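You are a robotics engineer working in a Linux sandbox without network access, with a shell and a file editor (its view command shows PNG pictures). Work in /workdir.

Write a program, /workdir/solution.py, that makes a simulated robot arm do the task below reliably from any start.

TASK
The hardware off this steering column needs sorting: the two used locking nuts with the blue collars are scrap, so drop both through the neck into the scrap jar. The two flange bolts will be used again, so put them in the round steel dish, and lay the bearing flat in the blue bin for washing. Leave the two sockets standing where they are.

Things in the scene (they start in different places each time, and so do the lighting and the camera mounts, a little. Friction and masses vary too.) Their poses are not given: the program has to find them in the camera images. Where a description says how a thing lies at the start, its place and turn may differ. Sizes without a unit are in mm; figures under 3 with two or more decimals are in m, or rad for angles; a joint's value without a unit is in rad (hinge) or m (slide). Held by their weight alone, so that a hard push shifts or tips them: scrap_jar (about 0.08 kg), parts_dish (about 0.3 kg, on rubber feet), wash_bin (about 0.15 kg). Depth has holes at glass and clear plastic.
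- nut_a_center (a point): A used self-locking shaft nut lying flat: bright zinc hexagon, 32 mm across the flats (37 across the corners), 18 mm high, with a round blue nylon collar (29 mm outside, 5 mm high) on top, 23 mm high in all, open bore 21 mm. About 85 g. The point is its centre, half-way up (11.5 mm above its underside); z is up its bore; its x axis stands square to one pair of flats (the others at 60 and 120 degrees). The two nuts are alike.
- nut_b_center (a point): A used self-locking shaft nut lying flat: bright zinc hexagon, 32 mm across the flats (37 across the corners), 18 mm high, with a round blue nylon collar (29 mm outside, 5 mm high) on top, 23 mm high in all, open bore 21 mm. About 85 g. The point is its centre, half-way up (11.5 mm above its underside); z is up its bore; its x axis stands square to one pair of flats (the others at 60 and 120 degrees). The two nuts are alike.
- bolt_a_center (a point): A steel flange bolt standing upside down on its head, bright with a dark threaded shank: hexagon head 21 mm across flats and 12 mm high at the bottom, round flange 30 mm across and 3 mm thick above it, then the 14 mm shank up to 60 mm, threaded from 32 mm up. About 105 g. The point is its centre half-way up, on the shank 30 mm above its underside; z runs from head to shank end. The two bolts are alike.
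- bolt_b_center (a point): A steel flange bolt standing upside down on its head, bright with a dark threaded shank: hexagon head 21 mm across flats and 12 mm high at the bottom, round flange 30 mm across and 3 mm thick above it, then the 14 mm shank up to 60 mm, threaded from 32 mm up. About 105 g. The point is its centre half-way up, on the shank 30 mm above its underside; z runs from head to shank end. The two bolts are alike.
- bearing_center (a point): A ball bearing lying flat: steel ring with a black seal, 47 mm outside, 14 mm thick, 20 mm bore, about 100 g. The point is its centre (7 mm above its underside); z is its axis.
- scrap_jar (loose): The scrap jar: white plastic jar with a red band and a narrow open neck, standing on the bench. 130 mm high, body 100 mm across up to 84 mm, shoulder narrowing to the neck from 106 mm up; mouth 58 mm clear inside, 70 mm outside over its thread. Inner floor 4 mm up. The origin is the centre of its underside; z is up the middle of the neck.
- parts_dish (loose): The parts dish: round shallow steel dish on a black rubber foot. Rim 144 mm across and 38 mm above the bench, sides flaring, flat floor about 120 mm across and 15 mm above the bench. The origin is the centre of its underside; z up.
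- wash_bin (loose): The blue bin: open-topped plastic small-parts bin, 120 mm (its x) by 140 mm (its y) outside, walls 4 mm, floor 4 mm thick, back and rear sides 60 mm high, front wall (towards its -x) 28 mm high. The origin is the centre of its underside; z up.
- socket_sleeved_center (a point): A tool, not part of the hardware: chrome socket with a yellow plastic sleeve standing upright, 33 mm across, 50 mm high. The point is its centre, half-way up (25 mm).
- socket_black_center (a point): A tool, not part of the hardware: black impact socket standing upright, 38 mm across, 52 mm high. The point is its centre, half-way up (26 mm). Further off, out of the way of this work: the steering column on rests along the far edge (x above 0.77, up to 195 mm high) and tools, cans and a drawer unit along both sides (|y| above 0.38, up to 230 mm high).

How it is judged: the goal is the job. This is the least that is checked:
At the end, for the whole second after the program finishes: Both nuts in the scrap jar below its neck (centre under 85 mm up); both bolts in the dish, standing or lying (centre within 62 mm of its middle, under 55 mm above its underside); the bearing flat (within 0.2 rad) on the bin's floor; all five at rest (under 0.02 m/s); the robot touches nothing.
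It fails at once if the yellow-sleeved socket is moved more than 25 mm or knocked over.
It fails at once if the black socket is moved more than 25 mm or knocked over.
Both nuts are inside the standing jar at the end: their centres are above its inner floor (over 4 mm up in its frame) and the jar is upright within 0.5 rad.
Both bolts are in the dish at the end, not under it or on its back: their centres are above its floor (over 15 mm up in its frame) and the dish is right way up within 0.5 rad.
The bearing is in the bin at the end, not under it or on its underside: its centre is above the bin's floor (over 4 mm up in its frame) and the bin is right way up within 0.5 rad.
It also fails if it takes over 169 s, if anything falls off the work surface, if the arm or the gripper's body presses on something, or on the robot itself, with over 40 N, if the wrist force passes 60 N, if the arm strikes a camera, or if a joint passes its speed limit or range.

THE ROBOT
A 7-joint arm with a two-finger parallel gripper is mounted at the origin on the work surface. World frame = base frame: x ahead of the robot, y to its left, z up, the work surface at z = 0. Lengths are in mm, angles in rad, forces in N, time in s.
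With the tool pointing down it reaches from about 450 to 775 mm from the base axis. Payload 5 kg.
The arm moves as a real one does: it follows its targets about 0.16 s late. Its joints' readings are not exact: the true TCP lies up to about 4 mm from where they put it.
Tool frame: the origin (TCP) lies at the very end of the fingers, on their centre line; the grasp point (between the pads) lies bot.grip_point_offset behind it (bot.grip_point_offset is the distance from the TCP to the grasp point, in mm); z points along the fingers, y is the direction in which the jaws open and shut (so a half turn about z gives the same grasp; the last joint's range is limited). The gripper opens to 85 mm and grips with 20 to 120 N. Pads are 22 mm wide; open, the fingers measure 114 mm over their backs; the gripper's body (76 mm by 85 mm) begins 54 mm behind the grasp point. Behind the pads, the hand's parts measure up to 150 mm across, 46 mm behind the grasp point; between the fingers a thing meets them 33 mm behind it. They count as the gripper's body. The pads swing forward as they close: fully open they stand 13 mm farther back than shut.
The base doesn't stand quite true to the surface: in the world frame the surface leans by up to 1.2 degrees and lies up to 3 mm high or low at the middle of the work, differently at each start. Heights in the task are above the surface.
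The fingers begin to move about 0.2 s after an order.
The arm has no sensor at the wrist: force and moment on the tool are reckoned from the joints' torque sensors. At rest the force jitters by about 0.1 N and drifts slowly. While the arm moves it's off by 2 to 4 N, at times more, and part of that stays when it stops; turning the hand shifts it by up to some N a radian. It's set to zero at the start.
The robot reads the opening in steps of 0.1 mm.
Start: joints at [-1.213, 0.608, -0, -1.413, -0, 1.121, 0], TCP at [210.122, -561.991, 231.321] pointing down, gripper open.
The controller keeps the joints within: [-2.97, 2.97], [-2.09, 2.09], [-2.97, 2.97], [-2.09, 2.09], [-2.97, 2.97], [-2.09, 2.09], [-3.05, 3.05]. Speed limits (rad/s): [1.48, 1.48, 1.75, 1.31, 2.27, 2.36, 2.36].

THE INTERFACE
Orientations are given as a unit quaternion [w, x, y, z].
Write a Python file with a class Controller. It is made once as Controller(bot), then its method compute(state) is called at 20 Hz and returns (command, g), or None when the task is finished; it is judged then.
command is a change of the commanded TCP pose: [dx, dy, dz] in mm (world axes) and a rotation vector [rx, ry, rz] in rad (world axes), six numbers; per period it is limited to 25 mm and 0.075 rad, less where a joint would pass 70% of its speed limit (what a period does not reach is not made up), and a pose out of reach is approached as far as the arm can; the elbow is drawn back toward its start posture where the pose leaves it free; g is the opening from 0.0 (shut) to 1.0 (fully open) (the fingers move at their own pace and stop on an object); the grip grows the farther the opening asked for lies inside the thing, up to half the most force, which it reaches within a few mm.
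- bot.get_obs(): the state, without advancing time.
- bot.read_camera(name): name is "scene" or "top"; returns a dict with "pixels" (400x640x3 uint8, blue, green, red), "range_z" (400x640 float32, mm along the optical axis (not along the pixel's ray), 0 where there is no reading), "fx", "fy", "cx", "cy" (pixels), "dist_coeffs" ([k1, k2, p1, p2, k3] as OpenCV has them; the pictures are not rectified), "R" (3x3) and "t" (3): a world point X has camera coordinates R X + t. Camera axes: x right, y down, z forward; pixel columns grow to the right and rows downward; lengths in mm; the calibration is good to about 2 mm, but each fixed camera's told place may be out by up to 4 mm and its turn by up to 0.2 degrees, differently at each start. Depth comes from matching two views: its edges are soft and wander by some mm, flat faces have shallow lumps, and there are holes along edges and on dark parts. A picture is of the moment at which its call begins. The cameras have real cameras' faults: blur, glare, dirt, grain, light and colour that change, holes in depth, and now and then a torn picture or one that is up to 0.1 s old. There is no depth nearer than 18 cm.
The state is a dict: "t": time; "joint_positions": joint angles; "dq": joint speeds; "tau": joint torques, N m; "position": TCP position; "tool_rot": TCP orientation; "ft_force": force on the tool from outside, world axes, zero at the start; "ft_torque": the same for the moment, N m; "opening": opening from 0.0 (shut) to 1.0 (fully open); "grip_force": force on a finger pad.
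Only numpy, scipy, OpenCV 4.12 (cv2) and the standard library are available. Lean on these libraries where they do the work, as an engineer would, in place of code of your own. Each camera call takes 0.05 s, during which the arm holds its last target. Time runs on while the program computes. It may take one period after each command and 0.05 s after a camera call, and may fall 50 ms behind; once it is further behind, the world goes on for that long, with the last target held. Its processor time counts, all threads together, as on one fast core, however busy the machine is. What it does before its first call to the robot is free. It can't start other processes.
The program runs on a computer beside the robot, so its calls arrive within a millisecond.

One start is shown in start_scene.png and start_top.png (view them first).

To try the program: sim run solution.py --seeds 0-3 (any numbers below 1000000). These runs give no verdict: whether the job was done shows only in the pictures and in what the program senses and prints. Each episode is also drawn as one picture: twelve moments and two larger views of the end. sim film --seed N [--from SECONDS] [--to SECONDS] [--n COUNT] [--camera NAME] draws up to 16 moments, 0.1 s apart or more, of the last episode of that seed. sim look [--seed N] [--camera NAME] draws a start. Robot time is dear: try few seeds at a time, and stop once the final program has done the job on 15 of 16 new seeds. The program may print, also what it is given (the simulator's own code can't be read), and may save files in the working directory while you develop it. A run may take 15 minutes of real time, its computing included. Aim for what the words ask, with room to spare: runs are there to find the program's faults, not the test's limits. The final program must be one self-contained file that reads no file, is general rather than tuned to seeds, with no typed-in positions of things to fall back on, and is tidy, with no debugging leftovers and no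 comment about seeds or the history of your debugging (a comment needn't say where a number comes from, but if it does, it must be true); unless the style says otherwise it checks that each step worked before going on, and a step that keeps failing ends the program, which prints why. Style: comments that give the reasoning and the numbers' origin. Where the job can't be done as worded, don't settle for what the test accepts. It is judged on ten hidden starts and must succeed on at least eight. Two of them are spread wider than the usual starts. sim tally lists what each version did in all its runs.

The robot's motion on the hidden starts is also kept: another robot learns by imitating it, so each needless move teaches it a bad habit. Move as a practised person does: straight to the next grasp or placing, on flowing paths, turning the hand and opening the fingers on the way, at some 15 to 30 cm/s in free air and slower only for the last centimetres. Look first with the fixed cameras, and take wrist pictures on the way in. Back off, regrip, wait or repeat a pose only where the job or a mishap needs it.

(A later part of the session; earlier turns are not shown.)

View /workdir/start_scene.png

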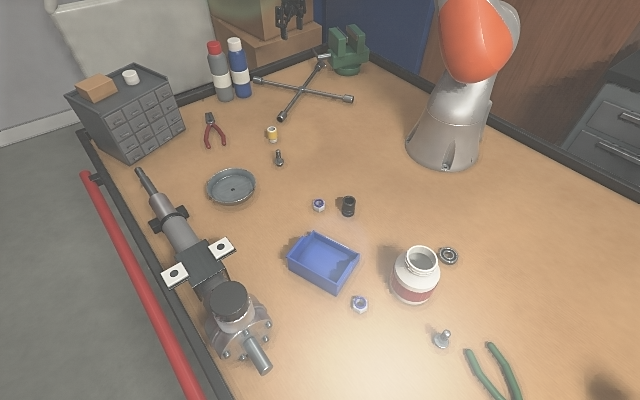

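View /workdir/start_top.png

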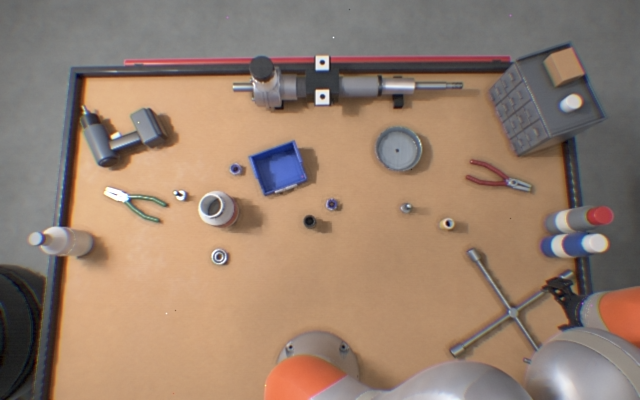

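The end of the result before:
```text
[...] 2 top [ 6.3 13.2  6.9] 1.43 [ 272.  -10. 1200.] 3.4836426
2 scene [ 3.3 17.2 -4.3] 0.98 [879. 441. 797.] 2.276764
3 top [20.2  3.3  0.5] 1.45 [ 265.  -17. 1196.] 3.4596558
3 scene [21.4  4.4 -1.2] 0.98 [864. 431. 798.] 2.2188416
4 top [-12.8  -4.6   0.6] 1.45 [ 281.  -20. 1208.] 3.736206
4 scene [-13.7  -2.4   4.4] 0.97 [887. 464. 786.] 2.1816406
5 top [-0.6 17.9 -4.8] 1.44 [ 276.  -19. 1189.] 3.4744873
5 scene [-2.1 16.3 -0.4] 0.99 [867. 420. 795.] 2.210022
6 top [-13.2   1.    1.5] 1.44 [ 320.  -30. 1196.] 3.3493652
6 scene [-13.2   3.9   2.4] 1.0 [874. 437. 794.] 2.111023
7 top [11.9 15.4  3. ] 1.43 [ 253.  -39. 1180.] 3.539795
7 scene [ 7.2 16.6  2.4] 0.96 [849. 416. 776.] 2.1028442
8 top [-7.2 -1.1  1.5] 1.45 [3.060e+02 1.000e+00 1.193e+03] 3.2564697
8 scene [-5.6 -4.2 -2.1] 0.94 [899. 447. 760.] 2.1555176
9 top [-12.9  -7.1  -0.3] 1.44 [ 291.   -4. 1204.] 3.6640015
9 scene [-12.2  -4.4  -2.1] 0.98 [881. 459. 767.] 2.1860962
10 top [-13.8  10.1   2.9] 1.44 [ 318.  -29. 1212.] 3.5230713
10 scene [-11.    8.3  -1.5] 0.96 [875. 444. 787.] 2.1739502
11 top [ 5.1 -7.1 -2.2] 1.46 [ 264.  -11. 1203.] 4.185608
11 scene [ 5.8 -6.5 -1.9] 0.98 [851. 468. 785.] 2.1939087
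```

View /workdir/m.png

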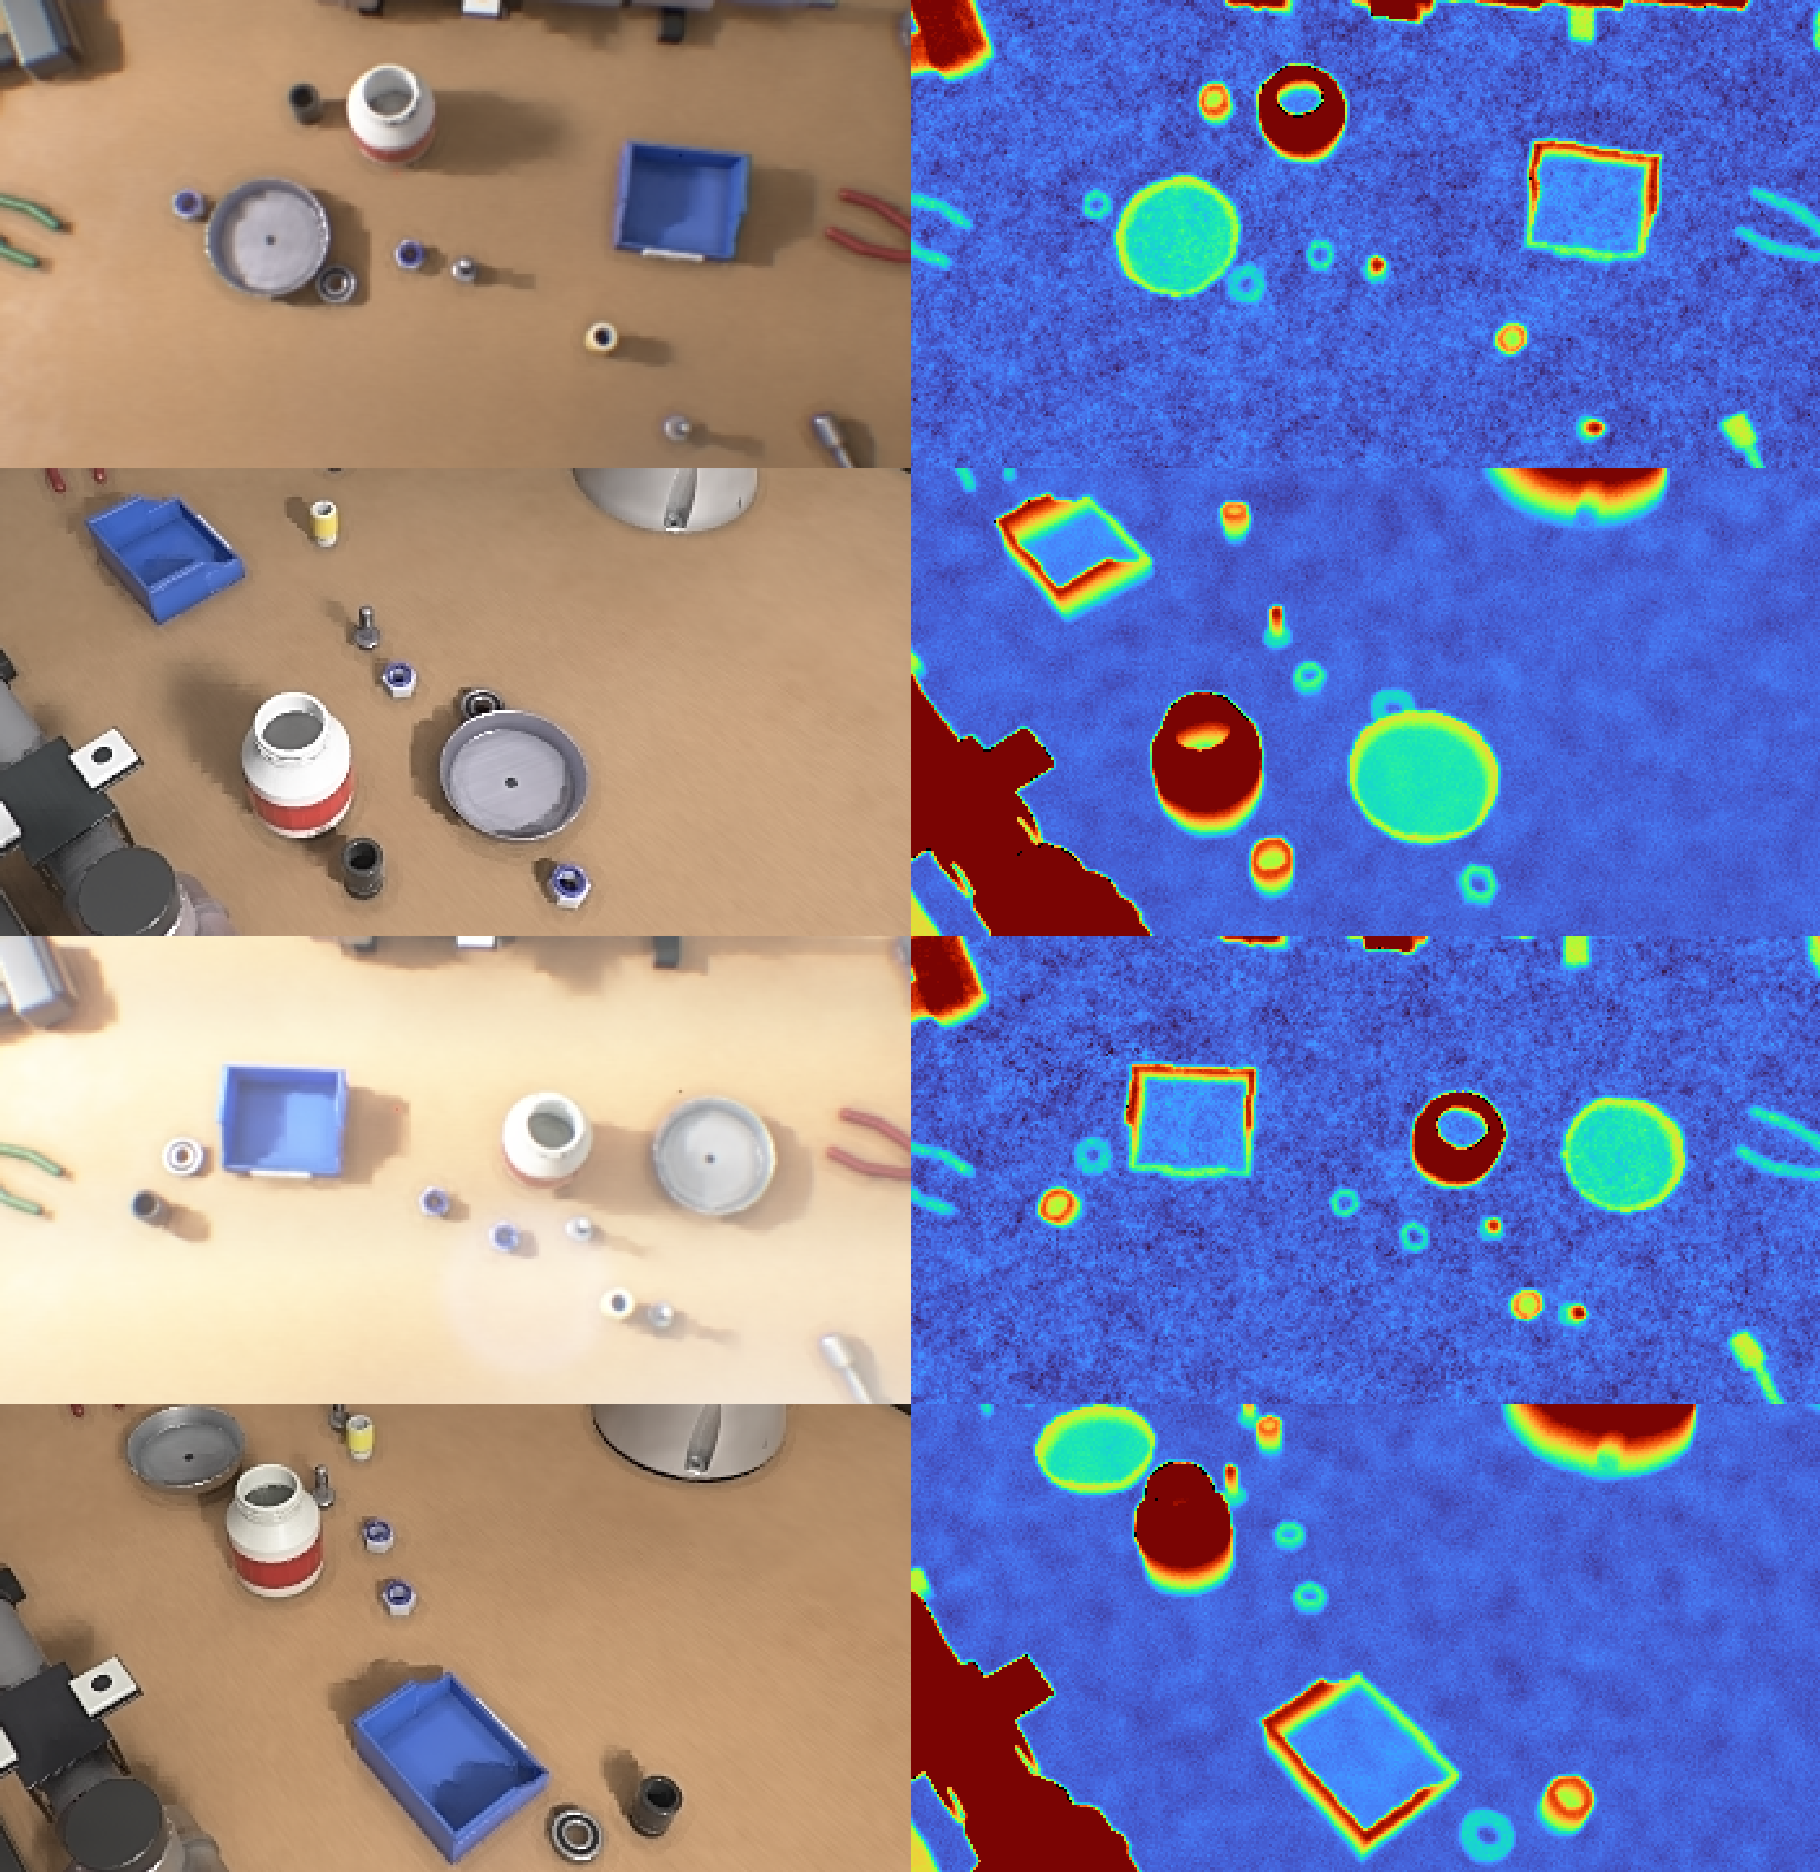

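```bash
cd /workdir; cat > perc.py <<'E'
import cv2
import numpy as np
from scipy.optimize import least_squares, linear_sum_assignment
from scipy.spatial.transform import Rotation

cv2.setNumThreads(1)

# ---------------------------------------------------------------- the things
# Round things as rows of (height, outer radius, bore radius) in mm, from the
# task's descriptions. A nut counts as round, midway between flats and corners.
# The sockets' bores are not described: they are read off the depth pictures.
PROFILES = {
    "jar": [(0, 50, 0), (4, 50, 0), (4, 50, 47), (84, 50, 47), (106, 33, 29), (130, 34, 29)],
    "dish": [(0, 60, 0), (15, 62, 0), (15, 62, 60), (38, 72, 70)],
    "nut": [(0, 17, 10.5), (18, 17, 10.5), (18, 14.5, 10.5), (23, 14.5, 10.5)],
    "bolt": [(0, 11, 0), (12, 11, 0), (12, 15, 0), (15, 15, 0), (15, 7, 0), (60, 7, 0)],
    "bearing": [(0, 23.5, 10), (14, 23.5, 10)],
    "sleeved socket": [(0, 16.5, 0), (30, 16.5, 0), (30, 16.5, 11), (50, 16.5, 11)],
    "black socket": [(0, 19, 0), (30, 19, 0), (30, 19, 13), (52, 19, 13)],
}
PROFILES = {kind: np.array(rows, float) for kind, rows in PROFILES.items()}
BIN_HALF = np.array([60.0, 70.0])
BIN_WALL, BIN_BACK, BIN_FRONT = 4.0, 60.0, 28.0
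BIN_STEP = -10.0        # x at which the side walls step down, read off the depth pictures
SMALL = ["nut", "nut", "bolt", "bolt", "bearing", "sleeved socket", "black socket"]
FAT=1.0; SOFT=1.0; BLUR=0.8

class Thing:
    """An upright thing of known shape. `base` is its underside's height above the bench."""

    def __init__(self, kind, xy, yaw=0.0, base=0.0):
        self.kind, self.xy, self.yaw, self.base = kind, np.array(xy, float), yaw, base
        if kind == "bin":
            self.height, self.radius = BIN_BACK, float(np.hypot(*BIN_HALF))
        else:
            self.height, self.radius = PROFILES[kind][-1, 0], PROFILES[kind][:, 1].max()

    def local(self, x, y):
        x, y = x - float(self.xy[0]), y - float(self.xy[1])
        c, s = float(np.cos(self.yaw)), float(np.sin(self.yaw))
        return c * x + s * y, c * y - s * x

    def section(self, x, y, z):
        """Signed horizontal distance from (x, y) to the thing's section at height z above its underside."""
        if self.kind == "bin":
            x, y = self.local(x, y)
            outline = np.maximum(abs(x) - 60, abs(y) - 70)
            walls = np.where(z > BIN_WALL, np.maximum(outline, -outline - BIN_WALL), outline)
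            return np.where(z > BIN_FRONT, np.maximum(walls, BIN_STEP - x), walls)
        rows = PROFILES[self.kind]
        outer, bore = (np.interp(z, rows[:, 0], rows[:, i]).astype(np.float32) for i in (1, 2))
        r = np.sqrt((x - float(self.xy[0])) ** 2 + (y - float(self.xy[1])) ** 2)
        return np.maximum(r - outer, np.where(bore > 0, bore, -99) - r)


class View:
    """One fixed camera's depth, as a height above the bench for each pixel."""

    def __init__(self, frames):
        cam = frames[0]
        self.K = np.array([[cam["fx"], 0, cam["cx"]], [0, cam["fy"], cam["cy"]], [0, 0, 1]])
        self.dist, self.R = np.array(cam["dist_coeffs"], float), np.array(cam["R"])
        self.centre = -self.R.T @ cam["t"]
        rows, cols = cam["range_z"].shape
        grid = np.mgrid[:cols, :rows].T.astype(np.float32)
        flat = cv2.undistortPoints(grid.reshape(-1, 1, 2), self.K, self.dist).reshape(rows, cols, 2)
        self.rays = (np.dstack([flat, np.ones((rows, cols))]) @ self.R).astype(np.float32)
        depth = self.merge(frames)
        self.plane = self.fit_bench((self.centre + self.rays * depth[..., None])[::3, ::3].reshape(-1, 3))
        self.eye = self.centre.copy()
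        self.eye[2] -= self.plane @ [*self.centre[:2], 1]
        self.rays[..., 2] -= self.rays[..., :2] @ self.plane[:2].astype(np.float32)
        self.update(frames)

    @staticmethod
    def merge(frames):
        stack = np.array([f["range_z"] for f in frames])
        return stack.sum(0) / np.maximum((stack > 0).sum(0), 1).astype(np.float32)

    @staticmethod
    def fit_bench(p):
        p = p[(p[:, 0] > 250) & (p[:, 0] < 760) & (abs(p[:, 1]) < 400)]
        A, plane = np.c_[p[:, :2], np.ones(len(p))], np.zeros(3)
        for band in (25, 8, 5, 4):
            near = abs(p[:, 2] - A @ plane) < band
            plane = np.linalg.lstsq(A[near], p[near, 2], rcond=None)[0]
        return plane

    def update(self, frames):
        self.depth = self.merge(frames)
        self.valid = self.depth > 0
        self.height = np.where(self.valid, np.float32(self.eye[2]) + self.rays[..., 2] * self.depth, 0)

    def points(self, mask):
        return self.eye + self.rays[mask] * self.depth[mask][:, None]

    def window(self, thing, margin=8):
        r = thing.radius + margin
        p = np.array([[r * np.cos(a), r * np.sin(a), z] for a in np.arange(12) * np.pi / 6
                      for z in (0, thing.height)]) + [*thing.xy, thing.base] - self.eye
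        p[:, 2] += p[:, :2] @ self.plane[:2]
        uv = cv2.projectPoints(p @ self.R.T, np.zeros(3), np.zeros(3), self.K, self.dist)[0][:, 0]
        size = self.height.shape[::-1]
        lo = np.clip(uv.min(0).astype(int), 0, np.subtract(size, 2))
        hi = np.clip(uv.max(0).astype(int) + 2, lo + 2, size)
        return np.s_[lo[1]:hi[1], lo[0]:hi[0]]

    def render(self, thing, win):
        n = int(min(thing.height / 2, 20))
        step = float(thing.height / n)
        z = ((np.arange(n, 0, -1) - 0.5) * step).astype(np.float32)[:, None, None]
        rays = self.rays[win]
        along = (z + float(thing.base - self.eye[2])) / rays[..., 2]
        d = thing.section(float(self.eye[0]) + along * rays[..., 0], float(self.eye[1]) + along * rays[..., 1], z)
        pixel = float(along[0].mean() / self.K[0, 0])
        cover = np.maximum.accumulate(np.clip(0.5 + (FAT - d) / (SOFT * pixel), 0, 1), axis=0)
        return cv2.GaussianBlur(cover.sum(0) * step + cover[-1] * thing.base, (0, 0), BLUR)

    def draw(self, things):
        image = np.zeros_like(self.height)
        for thing in things:
            win = self.window(thing)
            image[win] = np.maximum(image[win], self.render(thing, win))
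        return image


def fit(kind, start, views, known, base=0.0, steps=8):
    make = lambda p: Thing(kind, p[:2], p[2] / 80 if kind == "bin" else 0.0, base)
    p0 = np.array([*start.xy, start.yaw * 80][:3 if kind == "bin" else 2])
    wins = [v.window(make(p0), 12) for v in views]
    def misfit(dp):
        return np.concatenate([((np.maximum(v.render(make(p0 + dp), w), k[w]) - v.height[w]) * v.valid[w]).ravel()
                               for v, k, w in zip(views, known, wins)])
    def jac(dp):
        r=misfit(dp)
        return np.array([(misfit(dp + e*.5) - r)/.5 for e in np.eye(len(p0))]).T
    res = least_squares(misfit, np.zeros(len(p0)), jac, loss="soft_l1", f_scale=5, x_scale=8, max_nfev=steps, xtol=1e-2, ftol=1e-3)
    return make(p0+res.x), res
E
cat > t1.py <<'E'
from perc import *
import perc,ex,time
# coarse search
CELL=4; X0,Y0=200,-520; NX,NY=165,260
def raster(views):
    im=np.zeros((NX,NY),np.float32)
    for v in views:
        p=v.points(v.height>6); i=np.round((p[:,:2]-[X0,Y0])/CELL).astype(int); ok=(i>=0).all(1)&(i<[NX,NY]).all(1)
        np.maximum.at(im,tuple(i[ok].T),p[ok,2])
    return im
def template(t):
    n=int(t.radius/CELL)+2; x,y=np.mgrid[-n:n+1,-n:n+1]*CELL
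    z=np.arange(1,t.height,2.)[:,None,None]
    return ((t.section(x,y,z)<2.5)*(z+1)).max(0).astype(np.float32),n
def search(im,kind):
    best=None
    for yaw in (np.arange(24)*np.pi/12 if kind=='bin' else [0.]):
        T,n=template(Thing(kind,(0,0),yaw))
        T=cv2.GaussianBlur(T,(0,0),1)
        s=cv2.matchTemplate(cv2.GaussianBlur(im,(0,0),1),T,cv2.TM_CCOEFF_NORMED); _,m,_,(j,i)=cv2.minMaxLoc(s)
        if best is None or m>best[0]: best=(m,Thing(kind,((i+n)*CELL+X0,(j+n)*CELL+Y0),yaw))
    return best
if __name__=='__main__':
  rows=[]
  for s in range(12):
    d=ex.load(s); t0=time.process_time(); V=[View(d[n]) for n in('top','scene')]; t1=time.process_time()
    im=raster(V); out=[]; T=[[],[]]
    for k in('jar','dish','bin'):
        m,t=search(im,k); f=[fit(k,t,[v],[v.draw(tt)]) for v,tt in zip(V,T)]
        for tt,ff in zip(T,f): tt.append(ff[0])
        print(s,k,round(m,2),t.xy,np.round(f[0][0].xy,1),np.round(f[1][0].xy-f[0][0].xy,1),np.round([t.yaw,f[0][0].yaw,f[1][0].yaw],2),[round(abs(x[1].fun).mean(),1) for x in f])
    print(t1-t0,time.process_time()-t1)
    if s in(4,11):
      for v,tt,sl in zip(V,T,(np.s_[110:290,150:500],np.s_[140:320,170:520])):
        M=v.draw(tt); col=lambda H:cv2.applyColorMap(np.clip(H,0,255).astype(np.uint8),cv2.COLORMAP_TURBO)[sl]
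        rows.append(cv2.resize(np.hstack([col((M+8)*255/70),col((v.height-M)*v.valid*5+128)]),None,fx=2.6,fy=2.6,interpolation=0))
  cv2.imwrite('m.png',np.vstack(rows))
E
OMP_NUM_THREADS=1 OPENBLAS_NUM_THREADS=1 python3 t1.py
```

View /workdir/m.png

```text
0 jar 0.92 [ 536. -360.] [ 541.1 -360.1] [-6.5 -1. ] [0. 0. 0.] [np.float32(4.1), np.float32(8.3)]
0 dish 0.89 [544. 204.] [550.7 206.9] [-7.8 -1.5] [0. 0. 0.] [np.float32(2.3), np.float32(1.7)]
0 bin 0.93 [ 344. -156.] [ 345.3 -153.7] [-0.5 -3.1] [5.76 5.76 5.64] [np.float32(5.6), np.float32(8.1)]
0.2738708329999999 0.433697317
1 jar 1.0 [ 704. -184.] [ 705.9 -180.4] [ -4.4 -13.9] [0. 0. 0.] [np.float32(30.5), np.float32(30.1)]
1 dish 0.98 [ 676. -256.] [ 685.2 -232.8] [-10.1 -13.5] [0. 0. 0.] [np.float32(21.7), np.float32(38.0)]
1 bin 0.9 [620.  96.] [617.6  99.6] [ 2.5 -8.5] [0.   0.04 0.04] [np.float32(2.4), np.float32(1.9)]
0.289782529 0.4287445590000001
2 jar 1.0 [ 376. -148.] [ 375.3 -145.3] [-5.1 -6.7] [0. 0. 0.] [np.float32(31.9), np.float32(33.2)]
2 dish 0.98 [708. 288.] [708.2 287.9] [-0.2 -0.3] [0. 0. 0.] [np.float32(10.3), np.float32(11.2)]
2 bin 0.83 [ 616. -324.] [ 616.2 -320.8] [-5.6 -0.1] [6.02 5.93 5.94] [np.float32(2.2), np.float32(2.5)]
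0.09334531100000021 0.24977188399999983
3 jar 1.0 [ 300. -316.] [ 300.3 -316.9] [-0.3  0.4] [0. 0. 0.] [np.float32(31.4), np.float32(32.4)]
3 dish 1.0 [ 324. -288.] [ 315.6 -312. ] [-33.7 -47.1] [0. 0. 0.] [np.float32(28.0), np.float32(15.8)]
3 bin 0.95 [340. -28.] [339.9 -27.7] [ 0.7 -1.4] [0.52 0.53 0.63] [np.float32(5.4), np.float32(8.0)]
0.2717605879999998 0.2379769180000002
4 jar 1.0 [ 304. -152.] [ 304.1 -148.7] [-5.8 -7.6] [0. 0. 0.] [np.float32(32.3), np.float32(33.4)]
4 dish 0.93 [500. 208.] [501.3 206.1] [-0.1  1.5] [0. 0. 0.] [np.float32(2.7), np.float32(1.8)]
4 bin 0.88 [ 588. -276.] [ 587.6 -279.4] [2.1 1.4] [ 0.   -0.04 -0.03] [np.float32(2.7), np.float32(2.3)]
0.2695753939999994 0.26235369900000016
5 jar 1.0 [ 604. -168.] [ 606.1 -167.9] [-18.6 -15.1] [0. 0. 0.] [np.float32(30.9), np.float32(33.0)]
5 dish 0.87 [284. 292.] [284.3 291.9] [-1.3 -0.8] [0. 0. 0.] [np.float32(11.0), np.float32(10.0)]
5 bin 0.88 [604. 244.] [607.1 244.7] [-1.6 -3.1] [6.02 6.01 6.02] [np.float32(2.4), np.float32(1.9)]
0.17127533199999956 0.3784285970000001
6 jar 1.0 [ 412. -228.] [ 412.9 -221.5] [ -9.3 -18.5] [0. 0. 0.] [np.float32(31.1), np.float32(32.2)]
6 dish 0.91 [692. -84.] [688.6 -82.7] [3.6 2.2] [0. 0. 0.] [np.float32(2.4), np.float32(7.7)]
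6 bin 1.0 [ 348. -152.] [ 348.2 -152.5] [  3.7 -38.9] [0.52 0.52 0.07] [np.float32(14.9), np.float32(14.7)]
0.1745519489999996 0.2645266940000006
7 jar 0.94 [ 600. -344.] [ 600.9 -346.1] [0.4 4.1] [0. 0. 0.] [np.float32(4.2), np.float32(7.6)]
7 dish 0.95 [620. 320.] [619.9 316.9] [-0.4  1.7] [0. 0. 0.] [np.float32(2.1), np.float32(1.6)]
7 bin 0.89 [600. -52.] [600.1 -50.8] [-1.3 -0.1] [6.02 6.07 6.06] [np.float32(2.3), np.float32(1.8)]
0.16443158900000032 0.28680515299999954
8 jar 0.97 [708.  76.] [706.4  75.8] [1.8 2. ] [0. 0. 0.] [np.float32(5.9), np.float32(5.4)]
8 dish 0.9 [ 616. -336.] [ 613.6 -331.8] [ 1.6 -0. ] [0. 0. 0.] [np.float32(2.1), np.float32(1.8)]
8 bin 0.9 [556. 188.] [555.1 189.7] [ 1.1 -1.7] [6.02 6.03 6.04] [np.float32(2.5), np.float32(2.1)]
0.16021518200000084 0.27264991599999977
9 jar 0.92 [ 600. -264.] [ 602.6 -263.8] [-6.7  1.3] [0. 0. 0.] [np.float32(4.6), np.float32(10.4)]
9 dish 0.92 [640. 328.] [646.8 327.9] [-7.7  1.7] [0. 0. 0.] [np.float32(2.1), np.float32(1.7)]
9 bin 0.95 [332.  64.] [332.2  63.9] [-0.1  0.2] [0.52 0.52 0.53] [np.float32(5.5), np.float32(7.9)]
0.08599687099999986 0.20934667900000026
10 jar 1.0 [ 304. -152.] [ 304.2 -148.8] [-0.1 -6.2] [0. 0. 0.] [np.float32(31.5), np.float32(31.6)]
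10 dish 1.0 [288. 304.] [288.7 304.3] [-2.6 -1.8] [0. 0. 0.] [np.float32(10.9), np.float32(9.8)]
10 bin 0.83 [612.  32.] [611.6  31.4] [0.  0.9] [6.02 6.13 6.12] [np.float32(2.7), np.float32(2.5)]
0.1084458650000002 0.2484016879999995
11 jar 0.95 [ 556. -116.] [ 555.9 -116.1] [3.4 1.7] [0. 0. 0.] [np.float32(4.5), np.float32(8.1)]
11 dish 0.89 [ 560. -320.] [ 556.6 -317. ] [1.6 0.4] [0. 0. 0.] [np.float32(2.2), np.float32(2.3)]
11 bin 0.92 [568. 196.] [564.8 198.9] [ 3.2 -2.9] [0.   0.01 0.02] [np.float32(2.5), np.float32(1.9)]
0.11983249200000046 0.3099729920000005
```

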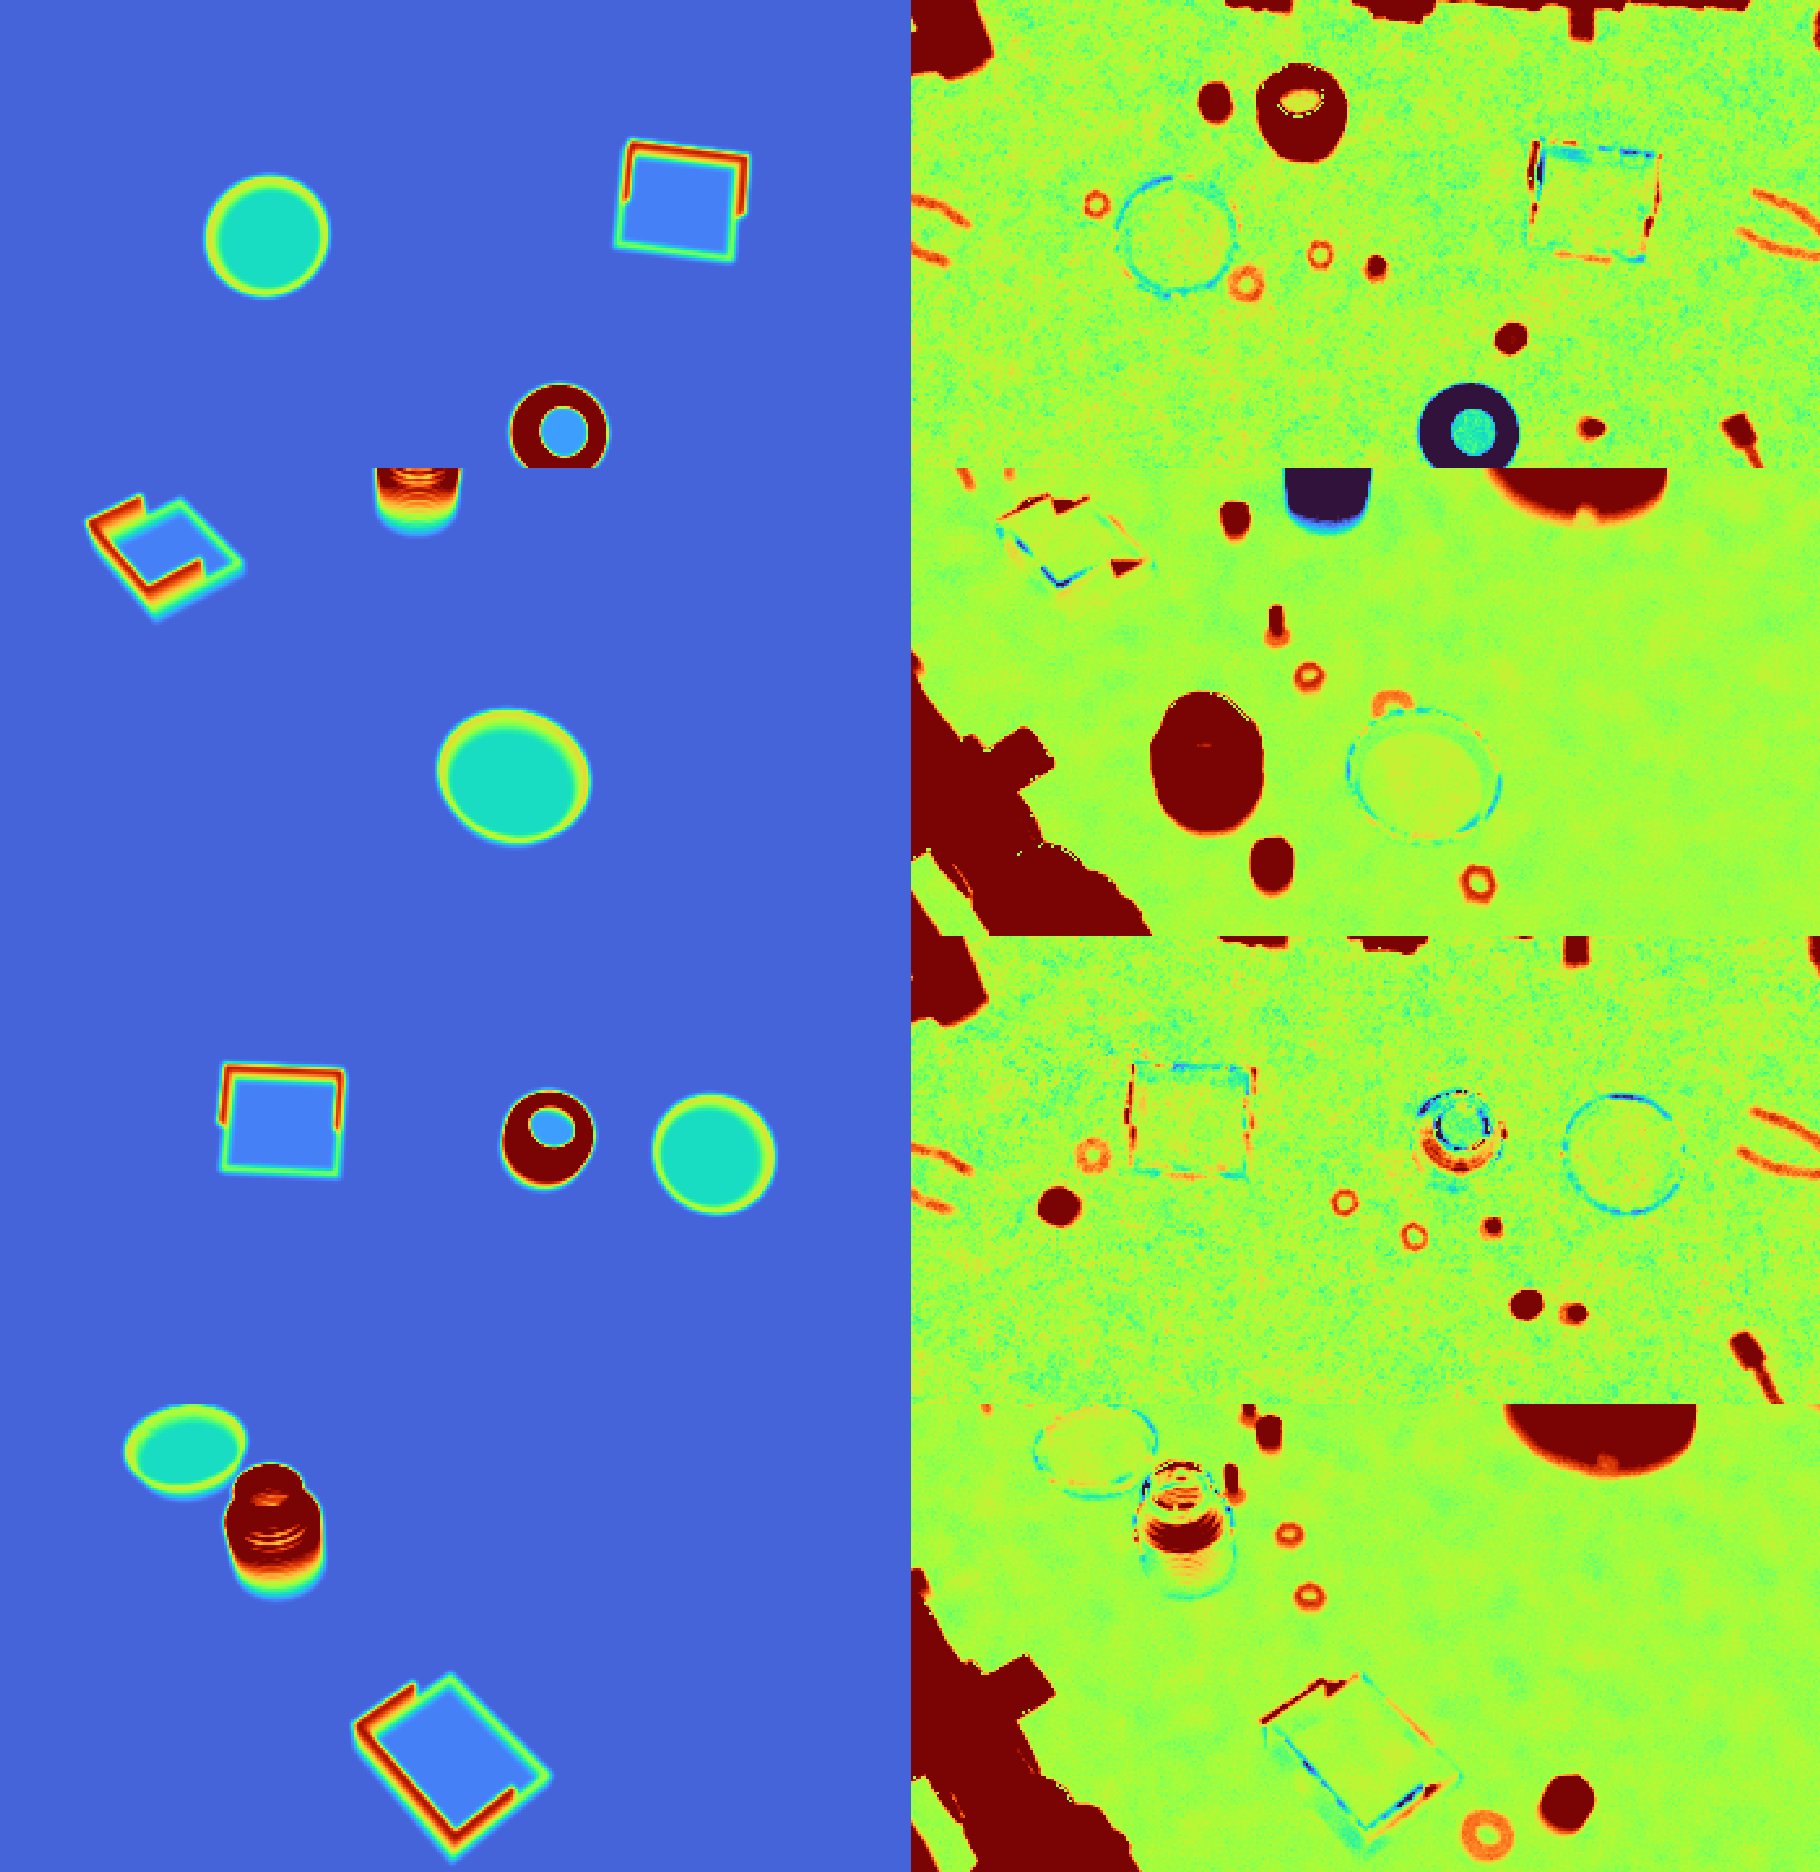

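```bash
cd /workdir; python3 - <<'E'
s=open('perc.py').read()
s=s.replace('(4, 50, 47), (84, 50, 47), (106, 33, 29)','(4, 50, 45), (76, 50, 45), (84, 50, 40), (98,39.2,29),(106, 33, 29)')
s=s.replace('n = int(min(thing.height / 2, 20))','n = int(np.ceil(thing.height / 3.3))').replace('BIN_STEP = -10.0','BIN_STEP = -22.0')
open('perc.py','w').write(s)
s=open('t1.py').read()
s=s.replace("s=cv2.matchTemplate(cv2.GaussianBlur(im,(0,0),1),T,cv2.TM_CCOEFF_NORMED); _,m,_,(j,i)=cv2.minMaxLoc(s)","s=1-cv2.matchTemplate(cv2.GaussianBlur(im,(0,0),1),T,cv2.TM_SQDIFF)/(T*T).sum(); _,m,_,(j,i)=cv2.minMaxLoc(s)")
open('t1.py','w').write(s)
E
cat > t2.py <<'E'
from t1 import *
import pickle
res={}
for s in range(12):
    d=ex.load(s); V=[View(d[n]) for n in('top','scene')]
    im=raster(V); T=[[],[]]
    for k in('jar','dish','bin'):
        m,t=search(im,k); f=[fit(k,t,[v],[v.draw(tt)]) for v,tt in zip(V,T)]
        for tt,ff in zip(T,f): tt.append(ff[0])
        print(s,k,round(m,2),t.xy,np.round(f[0][0].xy,1),np.round(f[1][0].xy-f[0][0].xy,1),np.round([t.yaw,f[0][0].yaw,f[1][0].yaw],2),[round(float(abs(x[1].fun).mean()),1) for x in f])
        x,y=np.mgrid[:NX,:NY]*CELL; im[np.hypot(x+X0-t.xy[0],y+Y0-t.xy[1])<t.radius+4]=0
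    v=V[0]; K=[v.draw(tt) for v,tt in zip(V,T)]
    mask=(v.height-cv2.dilate(K[0],np.ones((3,3)))>7)
    n,lab,st,_=cv2.connectedComponentsWithStats(mask.astype(np.uint8))
    for i in range(1,n):
        if not 20<st[i,4]<600: continue
        p=v.points(lab==i); c=np.median(p[:,:2],0)
        if not(250<c[0]<770 and abs(c[1])<480): continue
        sc={}
        for k in set(SMALL):
            t,r=fit(k,Thing(k,c),[v],[K[0]]); w=v.window(Thing('black socket',c),8)
            M=np.maximum(v.draw([t]),K[0])
            sc[k]=(1-((M-v.height)*v.valid)[w].__pow__(2).sum()/((K[0]-v.height)*v.valid)[w].__pow__(2).sum(),t)
        o=sorted(sc,key=lambda k:-sc[k][0]); t=sc[o[0]][1]; t2=fit(t.kind,t,[V[1]],[K[1]])[0]
        print('   ',o[0],np.round(t.xy),np.round(t2.xy-t.xy,1),'%.2f'%sc[o[0]][0],o[1],'%.2f'%sc[o[1]][0])
        if sc[o[0]][0]>.75: T[0].append(t);T[1].append(t2)
    res[s]=T
pickle.dump(res,open('T.pkl','wb'))
E
export OMP_NUM_THREADS=1 OPENBLAS_NUM_THREADS=1; python3 t2.py
```

```text
0 jar 0.93 [ 536. -360.] [ 541. -360.] [-7.8 -3.9] [0. 0. 0.] [3.7, 2.4]
0 dish 0.91 [544. 204.] [550.8 206.9] [-8.  -1.4] [0. 0. 0.] [2.3, 1.5]
0 bin 0.29 [ 528. -360.] [ 517.4 -355.5] [-13.1 -34.8] [4.97 5.11 5.28] [5.6, 5.4]
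    bearing [634. 143.] [-8.3 -1.2] 0.84 nut 0.58
    sleeved socket [ 553. -152.] [-7.8 -0.7] 0.90 nut 0.64
    nut [541. -46.] [-9.2 -1. ] 0.89 bearing 0.48
    bolt [ 504. -224.] [-8.8  0.7] 0.96 nut 0.43
    black socket [434. 375.] [-6.8 -0.9] 0.98 sleeved socket 0.91
    nut [ 357. -331.] [-11.3  -3.6] 0.88 bearing 0.42
    bolt [365. 232.] [-3.8  0.7] 0.96 nut 0.35
1 jar 0.96 [644. 316.] [642.6 319.3] [ 2.4 -5.8] [0. 0. 0.] [3.7, 4.0]
1 dish 0.94 [ 488. -264.] [ 488.1 -260.3] [ 1.  -5.8] [0. 0. 0.] [1.9, 2.2]
1 bin 0.72 [620.  96.] [617.7  99.3] [ 2.7 -8. ] [0.   0.04 0.04] [2.4, 1.7]
    nut [576. -86.] [ 2.7 -5.8] 0.79 bearing 0.22
    sleeved socket [ 562. -144.] [ 3.2 -5.4] 0.95 black socket 0.65
    bolt [466. 164.] [ 3.9 -5.1] 0.94 nut 0.37
    bolt [454. 273.] [ 5.2 -5.8] 0.91 nut 0.38
    bearing [ 381. -325.] [ 2.6 -4.5] 0.87 nut 0.61
    black socket [ 365. -212.] [ 1. -6.] 0.95 sleeved socket 0.94
    nut [376. 234.] [ 2.3 -5.6] 0.88 bearing 0.52
2 jar 0.95 [696. -12.] [696.1 -11.6] [-3.3  1.5] [0. 0. 0.] [4.4, 2.9]
2 dish 0.95 [512. 284.] [513.8 281.2] [-5.1  2.9] [0. 0. 0.] [1.9, 1.3]
2 bin 0.69 [ 616. -324.] [ 616.3 -320.6] [-5.2  0. ] [6.02 5.92 5.94] [2.2, 2.3]
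    black socket [580. 150.] [-3.2  1.8] 0.96 sleeved socket 0.94
    bolt [532.  88.] [-4.1  5. ] 0.94 nut 0.35
    bearing [528.  14.] [-6.7  4.4] 0.89 nut 0.59
    nut [ 477. -204.] [-5.4  0.7] 0.85 bearing 0.36
    nut [ 421. -249.] [-7.4  2.3] 0.92 bearing 0.48
    sleeved socket [ 403. -326.] [-6.5  1.8] 0.93 bolt 0.63
    bolt [390. 447.] [-4.6  3.6] 0.93 nut 0.44
3 jar 0.96 [504. 360.] [504.  357.9] [0.1 2.3] [0. 0. 0.] [3.6, 2.5]
3 dish 0.94 [ 636. -264.] [ 635.5 -264.9] [0.3 3.8] [0. 0. 0.] [2.0, 1.6]
3 bin 0.31 [508. 360.] [504.8 338.8] [14.1 15.6] [2.09 2.19 2.11] [5.8, 5.5]
    bolt [572.  38.] [-1.  3.] 0.96 nut 0.41
    nut [ 542. -142.] [3.1 4.8] 0.85 bearing 0.28
    black socket [496.  92.] [3.1 2.9] 0.98 sleeved socket 0.92
    bearing [ 490. -317.] [1.  3.3] 0.89 nut 0.49
    nut [ 463. -206.] [-0.3  2.7] 0.89 bearing 0.50
    sleeved socket [411. 197.] [1.  2.6] 0.91 bolt 0.63
    bolt [333. 293.] [0.5 3. ] 0.97 nut 0.42
4 jar 0.97 [660.  76.] [659.4  73.2] [0.8 3.8] [0. 0. 0.] [3.8, 3.9]
4 dish 0.95 [500. 208.] [501.1 205.9] [-0.1  1.7] [0. 0. 0.] [2.5, 1.5]
4 bin 0.78 [ 592. -276.] [ 587.6 -279. ] [2.5 1.3] [ 0.   -0.04 -0.03] [2.6, 2.1]
    black socket [670. 181.] [1.8 3.2] 0.97 sleeved socket 0.94
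    nut [535. 313.] [1.1 0.9] 0.80 bearing 0.26
    nut [498.  36.] [0.6 1.9] 0.81 bearing 0.28
    bolt [486. -32.] [3.  4.3] 0.98 nut 0.37
    bearing [455. 121.] [1.4 4.2] 0.86 nut 0.64
    sleeved socket [ 416. -194.] [3.1 4. ] 0.93 nut 0.63
    bolt [ 322. -292.] [4.3 3.2] 0.97 nut 0.33
5 jar 0.94 [ 500. -280.] [ 498.9 -278. ] [ 1.2 -1. ] [0. 0. 0.] [3.5, 2.9]
5 dish 0.85 [692.  28.] [697.2  30.5] [ 0.3 -0.7] [0. 0. 0.] [2.1, 1.4]
5 bin 0.68 [608. 244.] [607.1 244.4] [-1.3 -2.6] [6.02 6.01 6.01] [2.3, 1.7]
    bolt [586.  99.] [1.6 0.5] 0.95 nut 0.39
    bolt [563. -35.] [ 1.8 -0.9] 0.95 nut 0.36
    nut [443. -54.] [ 0.4 -1.2] 0.88 bearing 0.33
    sleeved socket [ 409. -360.] [ 2.4 -0.4] 0.95 black socket 0.63
    bearing [376. 445.] [-0.9 -3. ] 0.87 nut 0.49
    sleeved socket [373. 169.] [-0.8 -4.7] 0.95 black socket 0.93
    nut [ 375. -304.] [ 1.2 -0.4] 0.86 bearing 0.58
6 jar 0.94 [ 568. -236.] [ 567.2 -236.6] [4.  2.6] [0. 0. 0.] [4.0, 2.2]
6 dish 0.94 [692. -84.] [688.7 -82.7] [3.7 2.3] [0. 0. 0.] [2.1, 7.6]
6 bin 0.63 [612. 300.] [608.1 297.2] [4.3 2. ] [0.26 0.36 0.35] [2.3, 2.0]
    bearing [583. -57.] [4.9 1.4] 0.84 nut 0.46
    bolt [506. 132.] [4.4 1.1] 0.95 nut 0.36
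    nut [ 494. -136.] [2.2 1.4] 0.85 bearing 0.52
    bolt [454. 230.] [5.  5.2] 0.85 nut 0.32
    sleeved socket [441.  47.] [4.7 2.2] 0.93 nut 0.62
    sleeved socket [397. 378.] [3.2 0.5] 0.97 black socket 0.91
    nut [ 339. -401.] [3.5 1.7] 0.90 bearing 0.52
7 jar 0.95 [ 600. -344.] [ 601.4 -346.2] [-1.   1.4] [0. 0. 0.] [3.9, 2.6]
7 dish 0.96 [620. 320.] [619.9 317. ] [-0.5  1.6] [0. 0. 0.] [2.0, 1.3]
7 bin 0.76 [600. -52.] [600.1 -50.9] [-1.   0.2] [6.02 6.07 6.06] [2.3, 1.7]
    bearing [558.  96.] [-1.8  1.9] 0.93 nut 0.57
    nut [535. 225.] [0.3 1.3] 0.84 bearing 0.36
    sleeved socket [482. 170.] [-0.2  1.5] 0.96 black socket 0.94
    bolt [437. 387.] [1.5 3.5] 0.90 nut 0.42
    nut [441. -48.] [-1.2  3.5] 0.82 bearing 0.29
    sleeved socket [ 385. -218.] [-1.6  3.9] 0.94 black socket 0.67
    bolt [ 409. -404.] [-2.8  3. ] 0.96 nut 0.43
8 jar 0.97 [708.  76.] [706.8  76. ] [1.3 1.8] [0. 0. 0.] [5.4, 4.0]
8 dish 0.93 [ 616. -336.] [ 613.9 -332.1] [ 1.  -0.7] [0. 0. 0.] [2.0, 1.8]
8 bin 0.72 [556. 188.] [555.1 189.4] [ 1.5 -1.2] [6.02 6.03 6.04] [2.4, 2.0]
    nut [ 480. -208.] [ 3.6 -0.2] 0.85 bearing 0.38
    bearing [470. -47.] [1.3 1.6] 0.78 nut 0.43
    nut [438. 241.] [2.  1.3] 0.63 bearing -0.17
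    bolt [443. 102.] [0.7 1.2] 0.97 nut 0.38
    bolt [ 442. -133.] [ 1.1 -1.8] 0.96 nut 0.34
    black socket [386. 300.] [2.2 1.9] 0.97 sleeved socket 0.93
    sleeved socket [ 379. -220.] [1.5 2. ] 0.90 nut 0.63
9 jar 0.94 [ 600. -264.] [ 602.4 -264.1] [-6.3  1.9] [0. 0. 0.] [4.0, 5.5]
9 dish 0.93 [640. 328.] [647.  328.2] [-8.1  1.5] [0. 0. 0.] [2.1, 1.3]
9 bin 0.48 [ 672. -116.] [ 677.6 -118.1] [-7.1  1.2] [5.76 5.86 5.85] [2.7, 7.8]
    bolt [ 554. -113.] [-5.3  1.5] 0.97 nut 0.38
    sleeved socket [504.  46.] [-6.6  2.3] 0.83 nut 0.64
    bearing [ 451. -216.] [-5.7  2.4] 0.87 nut 0.58
    nut [465. 193.] [-7.6  1.5] 0.87 bearing 0.39
    black socket [ 429. -333.] [-7.8 -0.4] 0.96 sleeved socket 0.95
    nut [391. 361.] [-8.8 -0.6] 0.90 bearing 0.49
    bolt [365. 263.] [-8.9  3. ] 0.97 nut 0.33
10 jar 0.95 [ 556. -308.] [ 555.9 -307.6] [0.4 0.2] [0. 0. 0.] [3.9, 2.2]
10 dish 0.95 [608. 272.] [607.7 268.5] [-0.6  2.6] [0. 0. 0.] [2.1, 1.3]
10 bin 0.66 [612.  32.] [611.7  31.1] [0.3 1.4] [6.02 6.13 6.12] [2.7, 2.2]
    bolt [576. -93.] [2.3 2.1] 0.94 nut 0.37
    black socket [482. 119.] [0.6 4. ] 0.98 sleeved socket 0.89
    bolt [455. -42.] [1.5 3.4] 0.94 nut 0.33
    nut [416. 385.] [-1.1  4.1] 0.88 bearing 0.47
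    sleeved socket [416. 205.] [-1.4  2.9] 0.95 black socket 0.66
    nut [ 406. -129.] [1.4 1.1] 0.81 bearing 0.18
    bearing [ 400. -343.] [-0.8 -0.9] 0.90 nut 0.57
11 jar 0.96 [ 556. -116.] [ 555.8 -116. ] [2.9 0.7] [0. 0. 0.] [4.0, 4.3]
11 dish 0.93 [ 560. -320.] [ 556.7 -317.2] [ 1.  -0.6] [0. 0. 0.] [2.1, 2.5]
11 bin 0.81 [568. 196.] [565.  198.7] [ 3.3 -2.4] [0.   0.01 0.02] [2.5, 1.9]
    bearing [521. 319.] [ 1.6 -1.3] 0.82 nut 0.63
    black socket [451. 345.] [ 3.9 -0.1] 0.98 sleeved socket 0.88
    nut [481.  10.] [4.  1.6] 0.81 bearing 0.12
    nut [445. -74.] [2.7 1.1] 0.79 bearing 0.13
    bolt [ 459. -164.] [5.5 0.4] 0.83 nut 0.31
    sleeved socket [ 371. -206.] [ 6.4 -2. ] 0.92 nut 0.63
    bolt [ 364. -263.] [4.1 0.7] 0.95 nut 0.39
```

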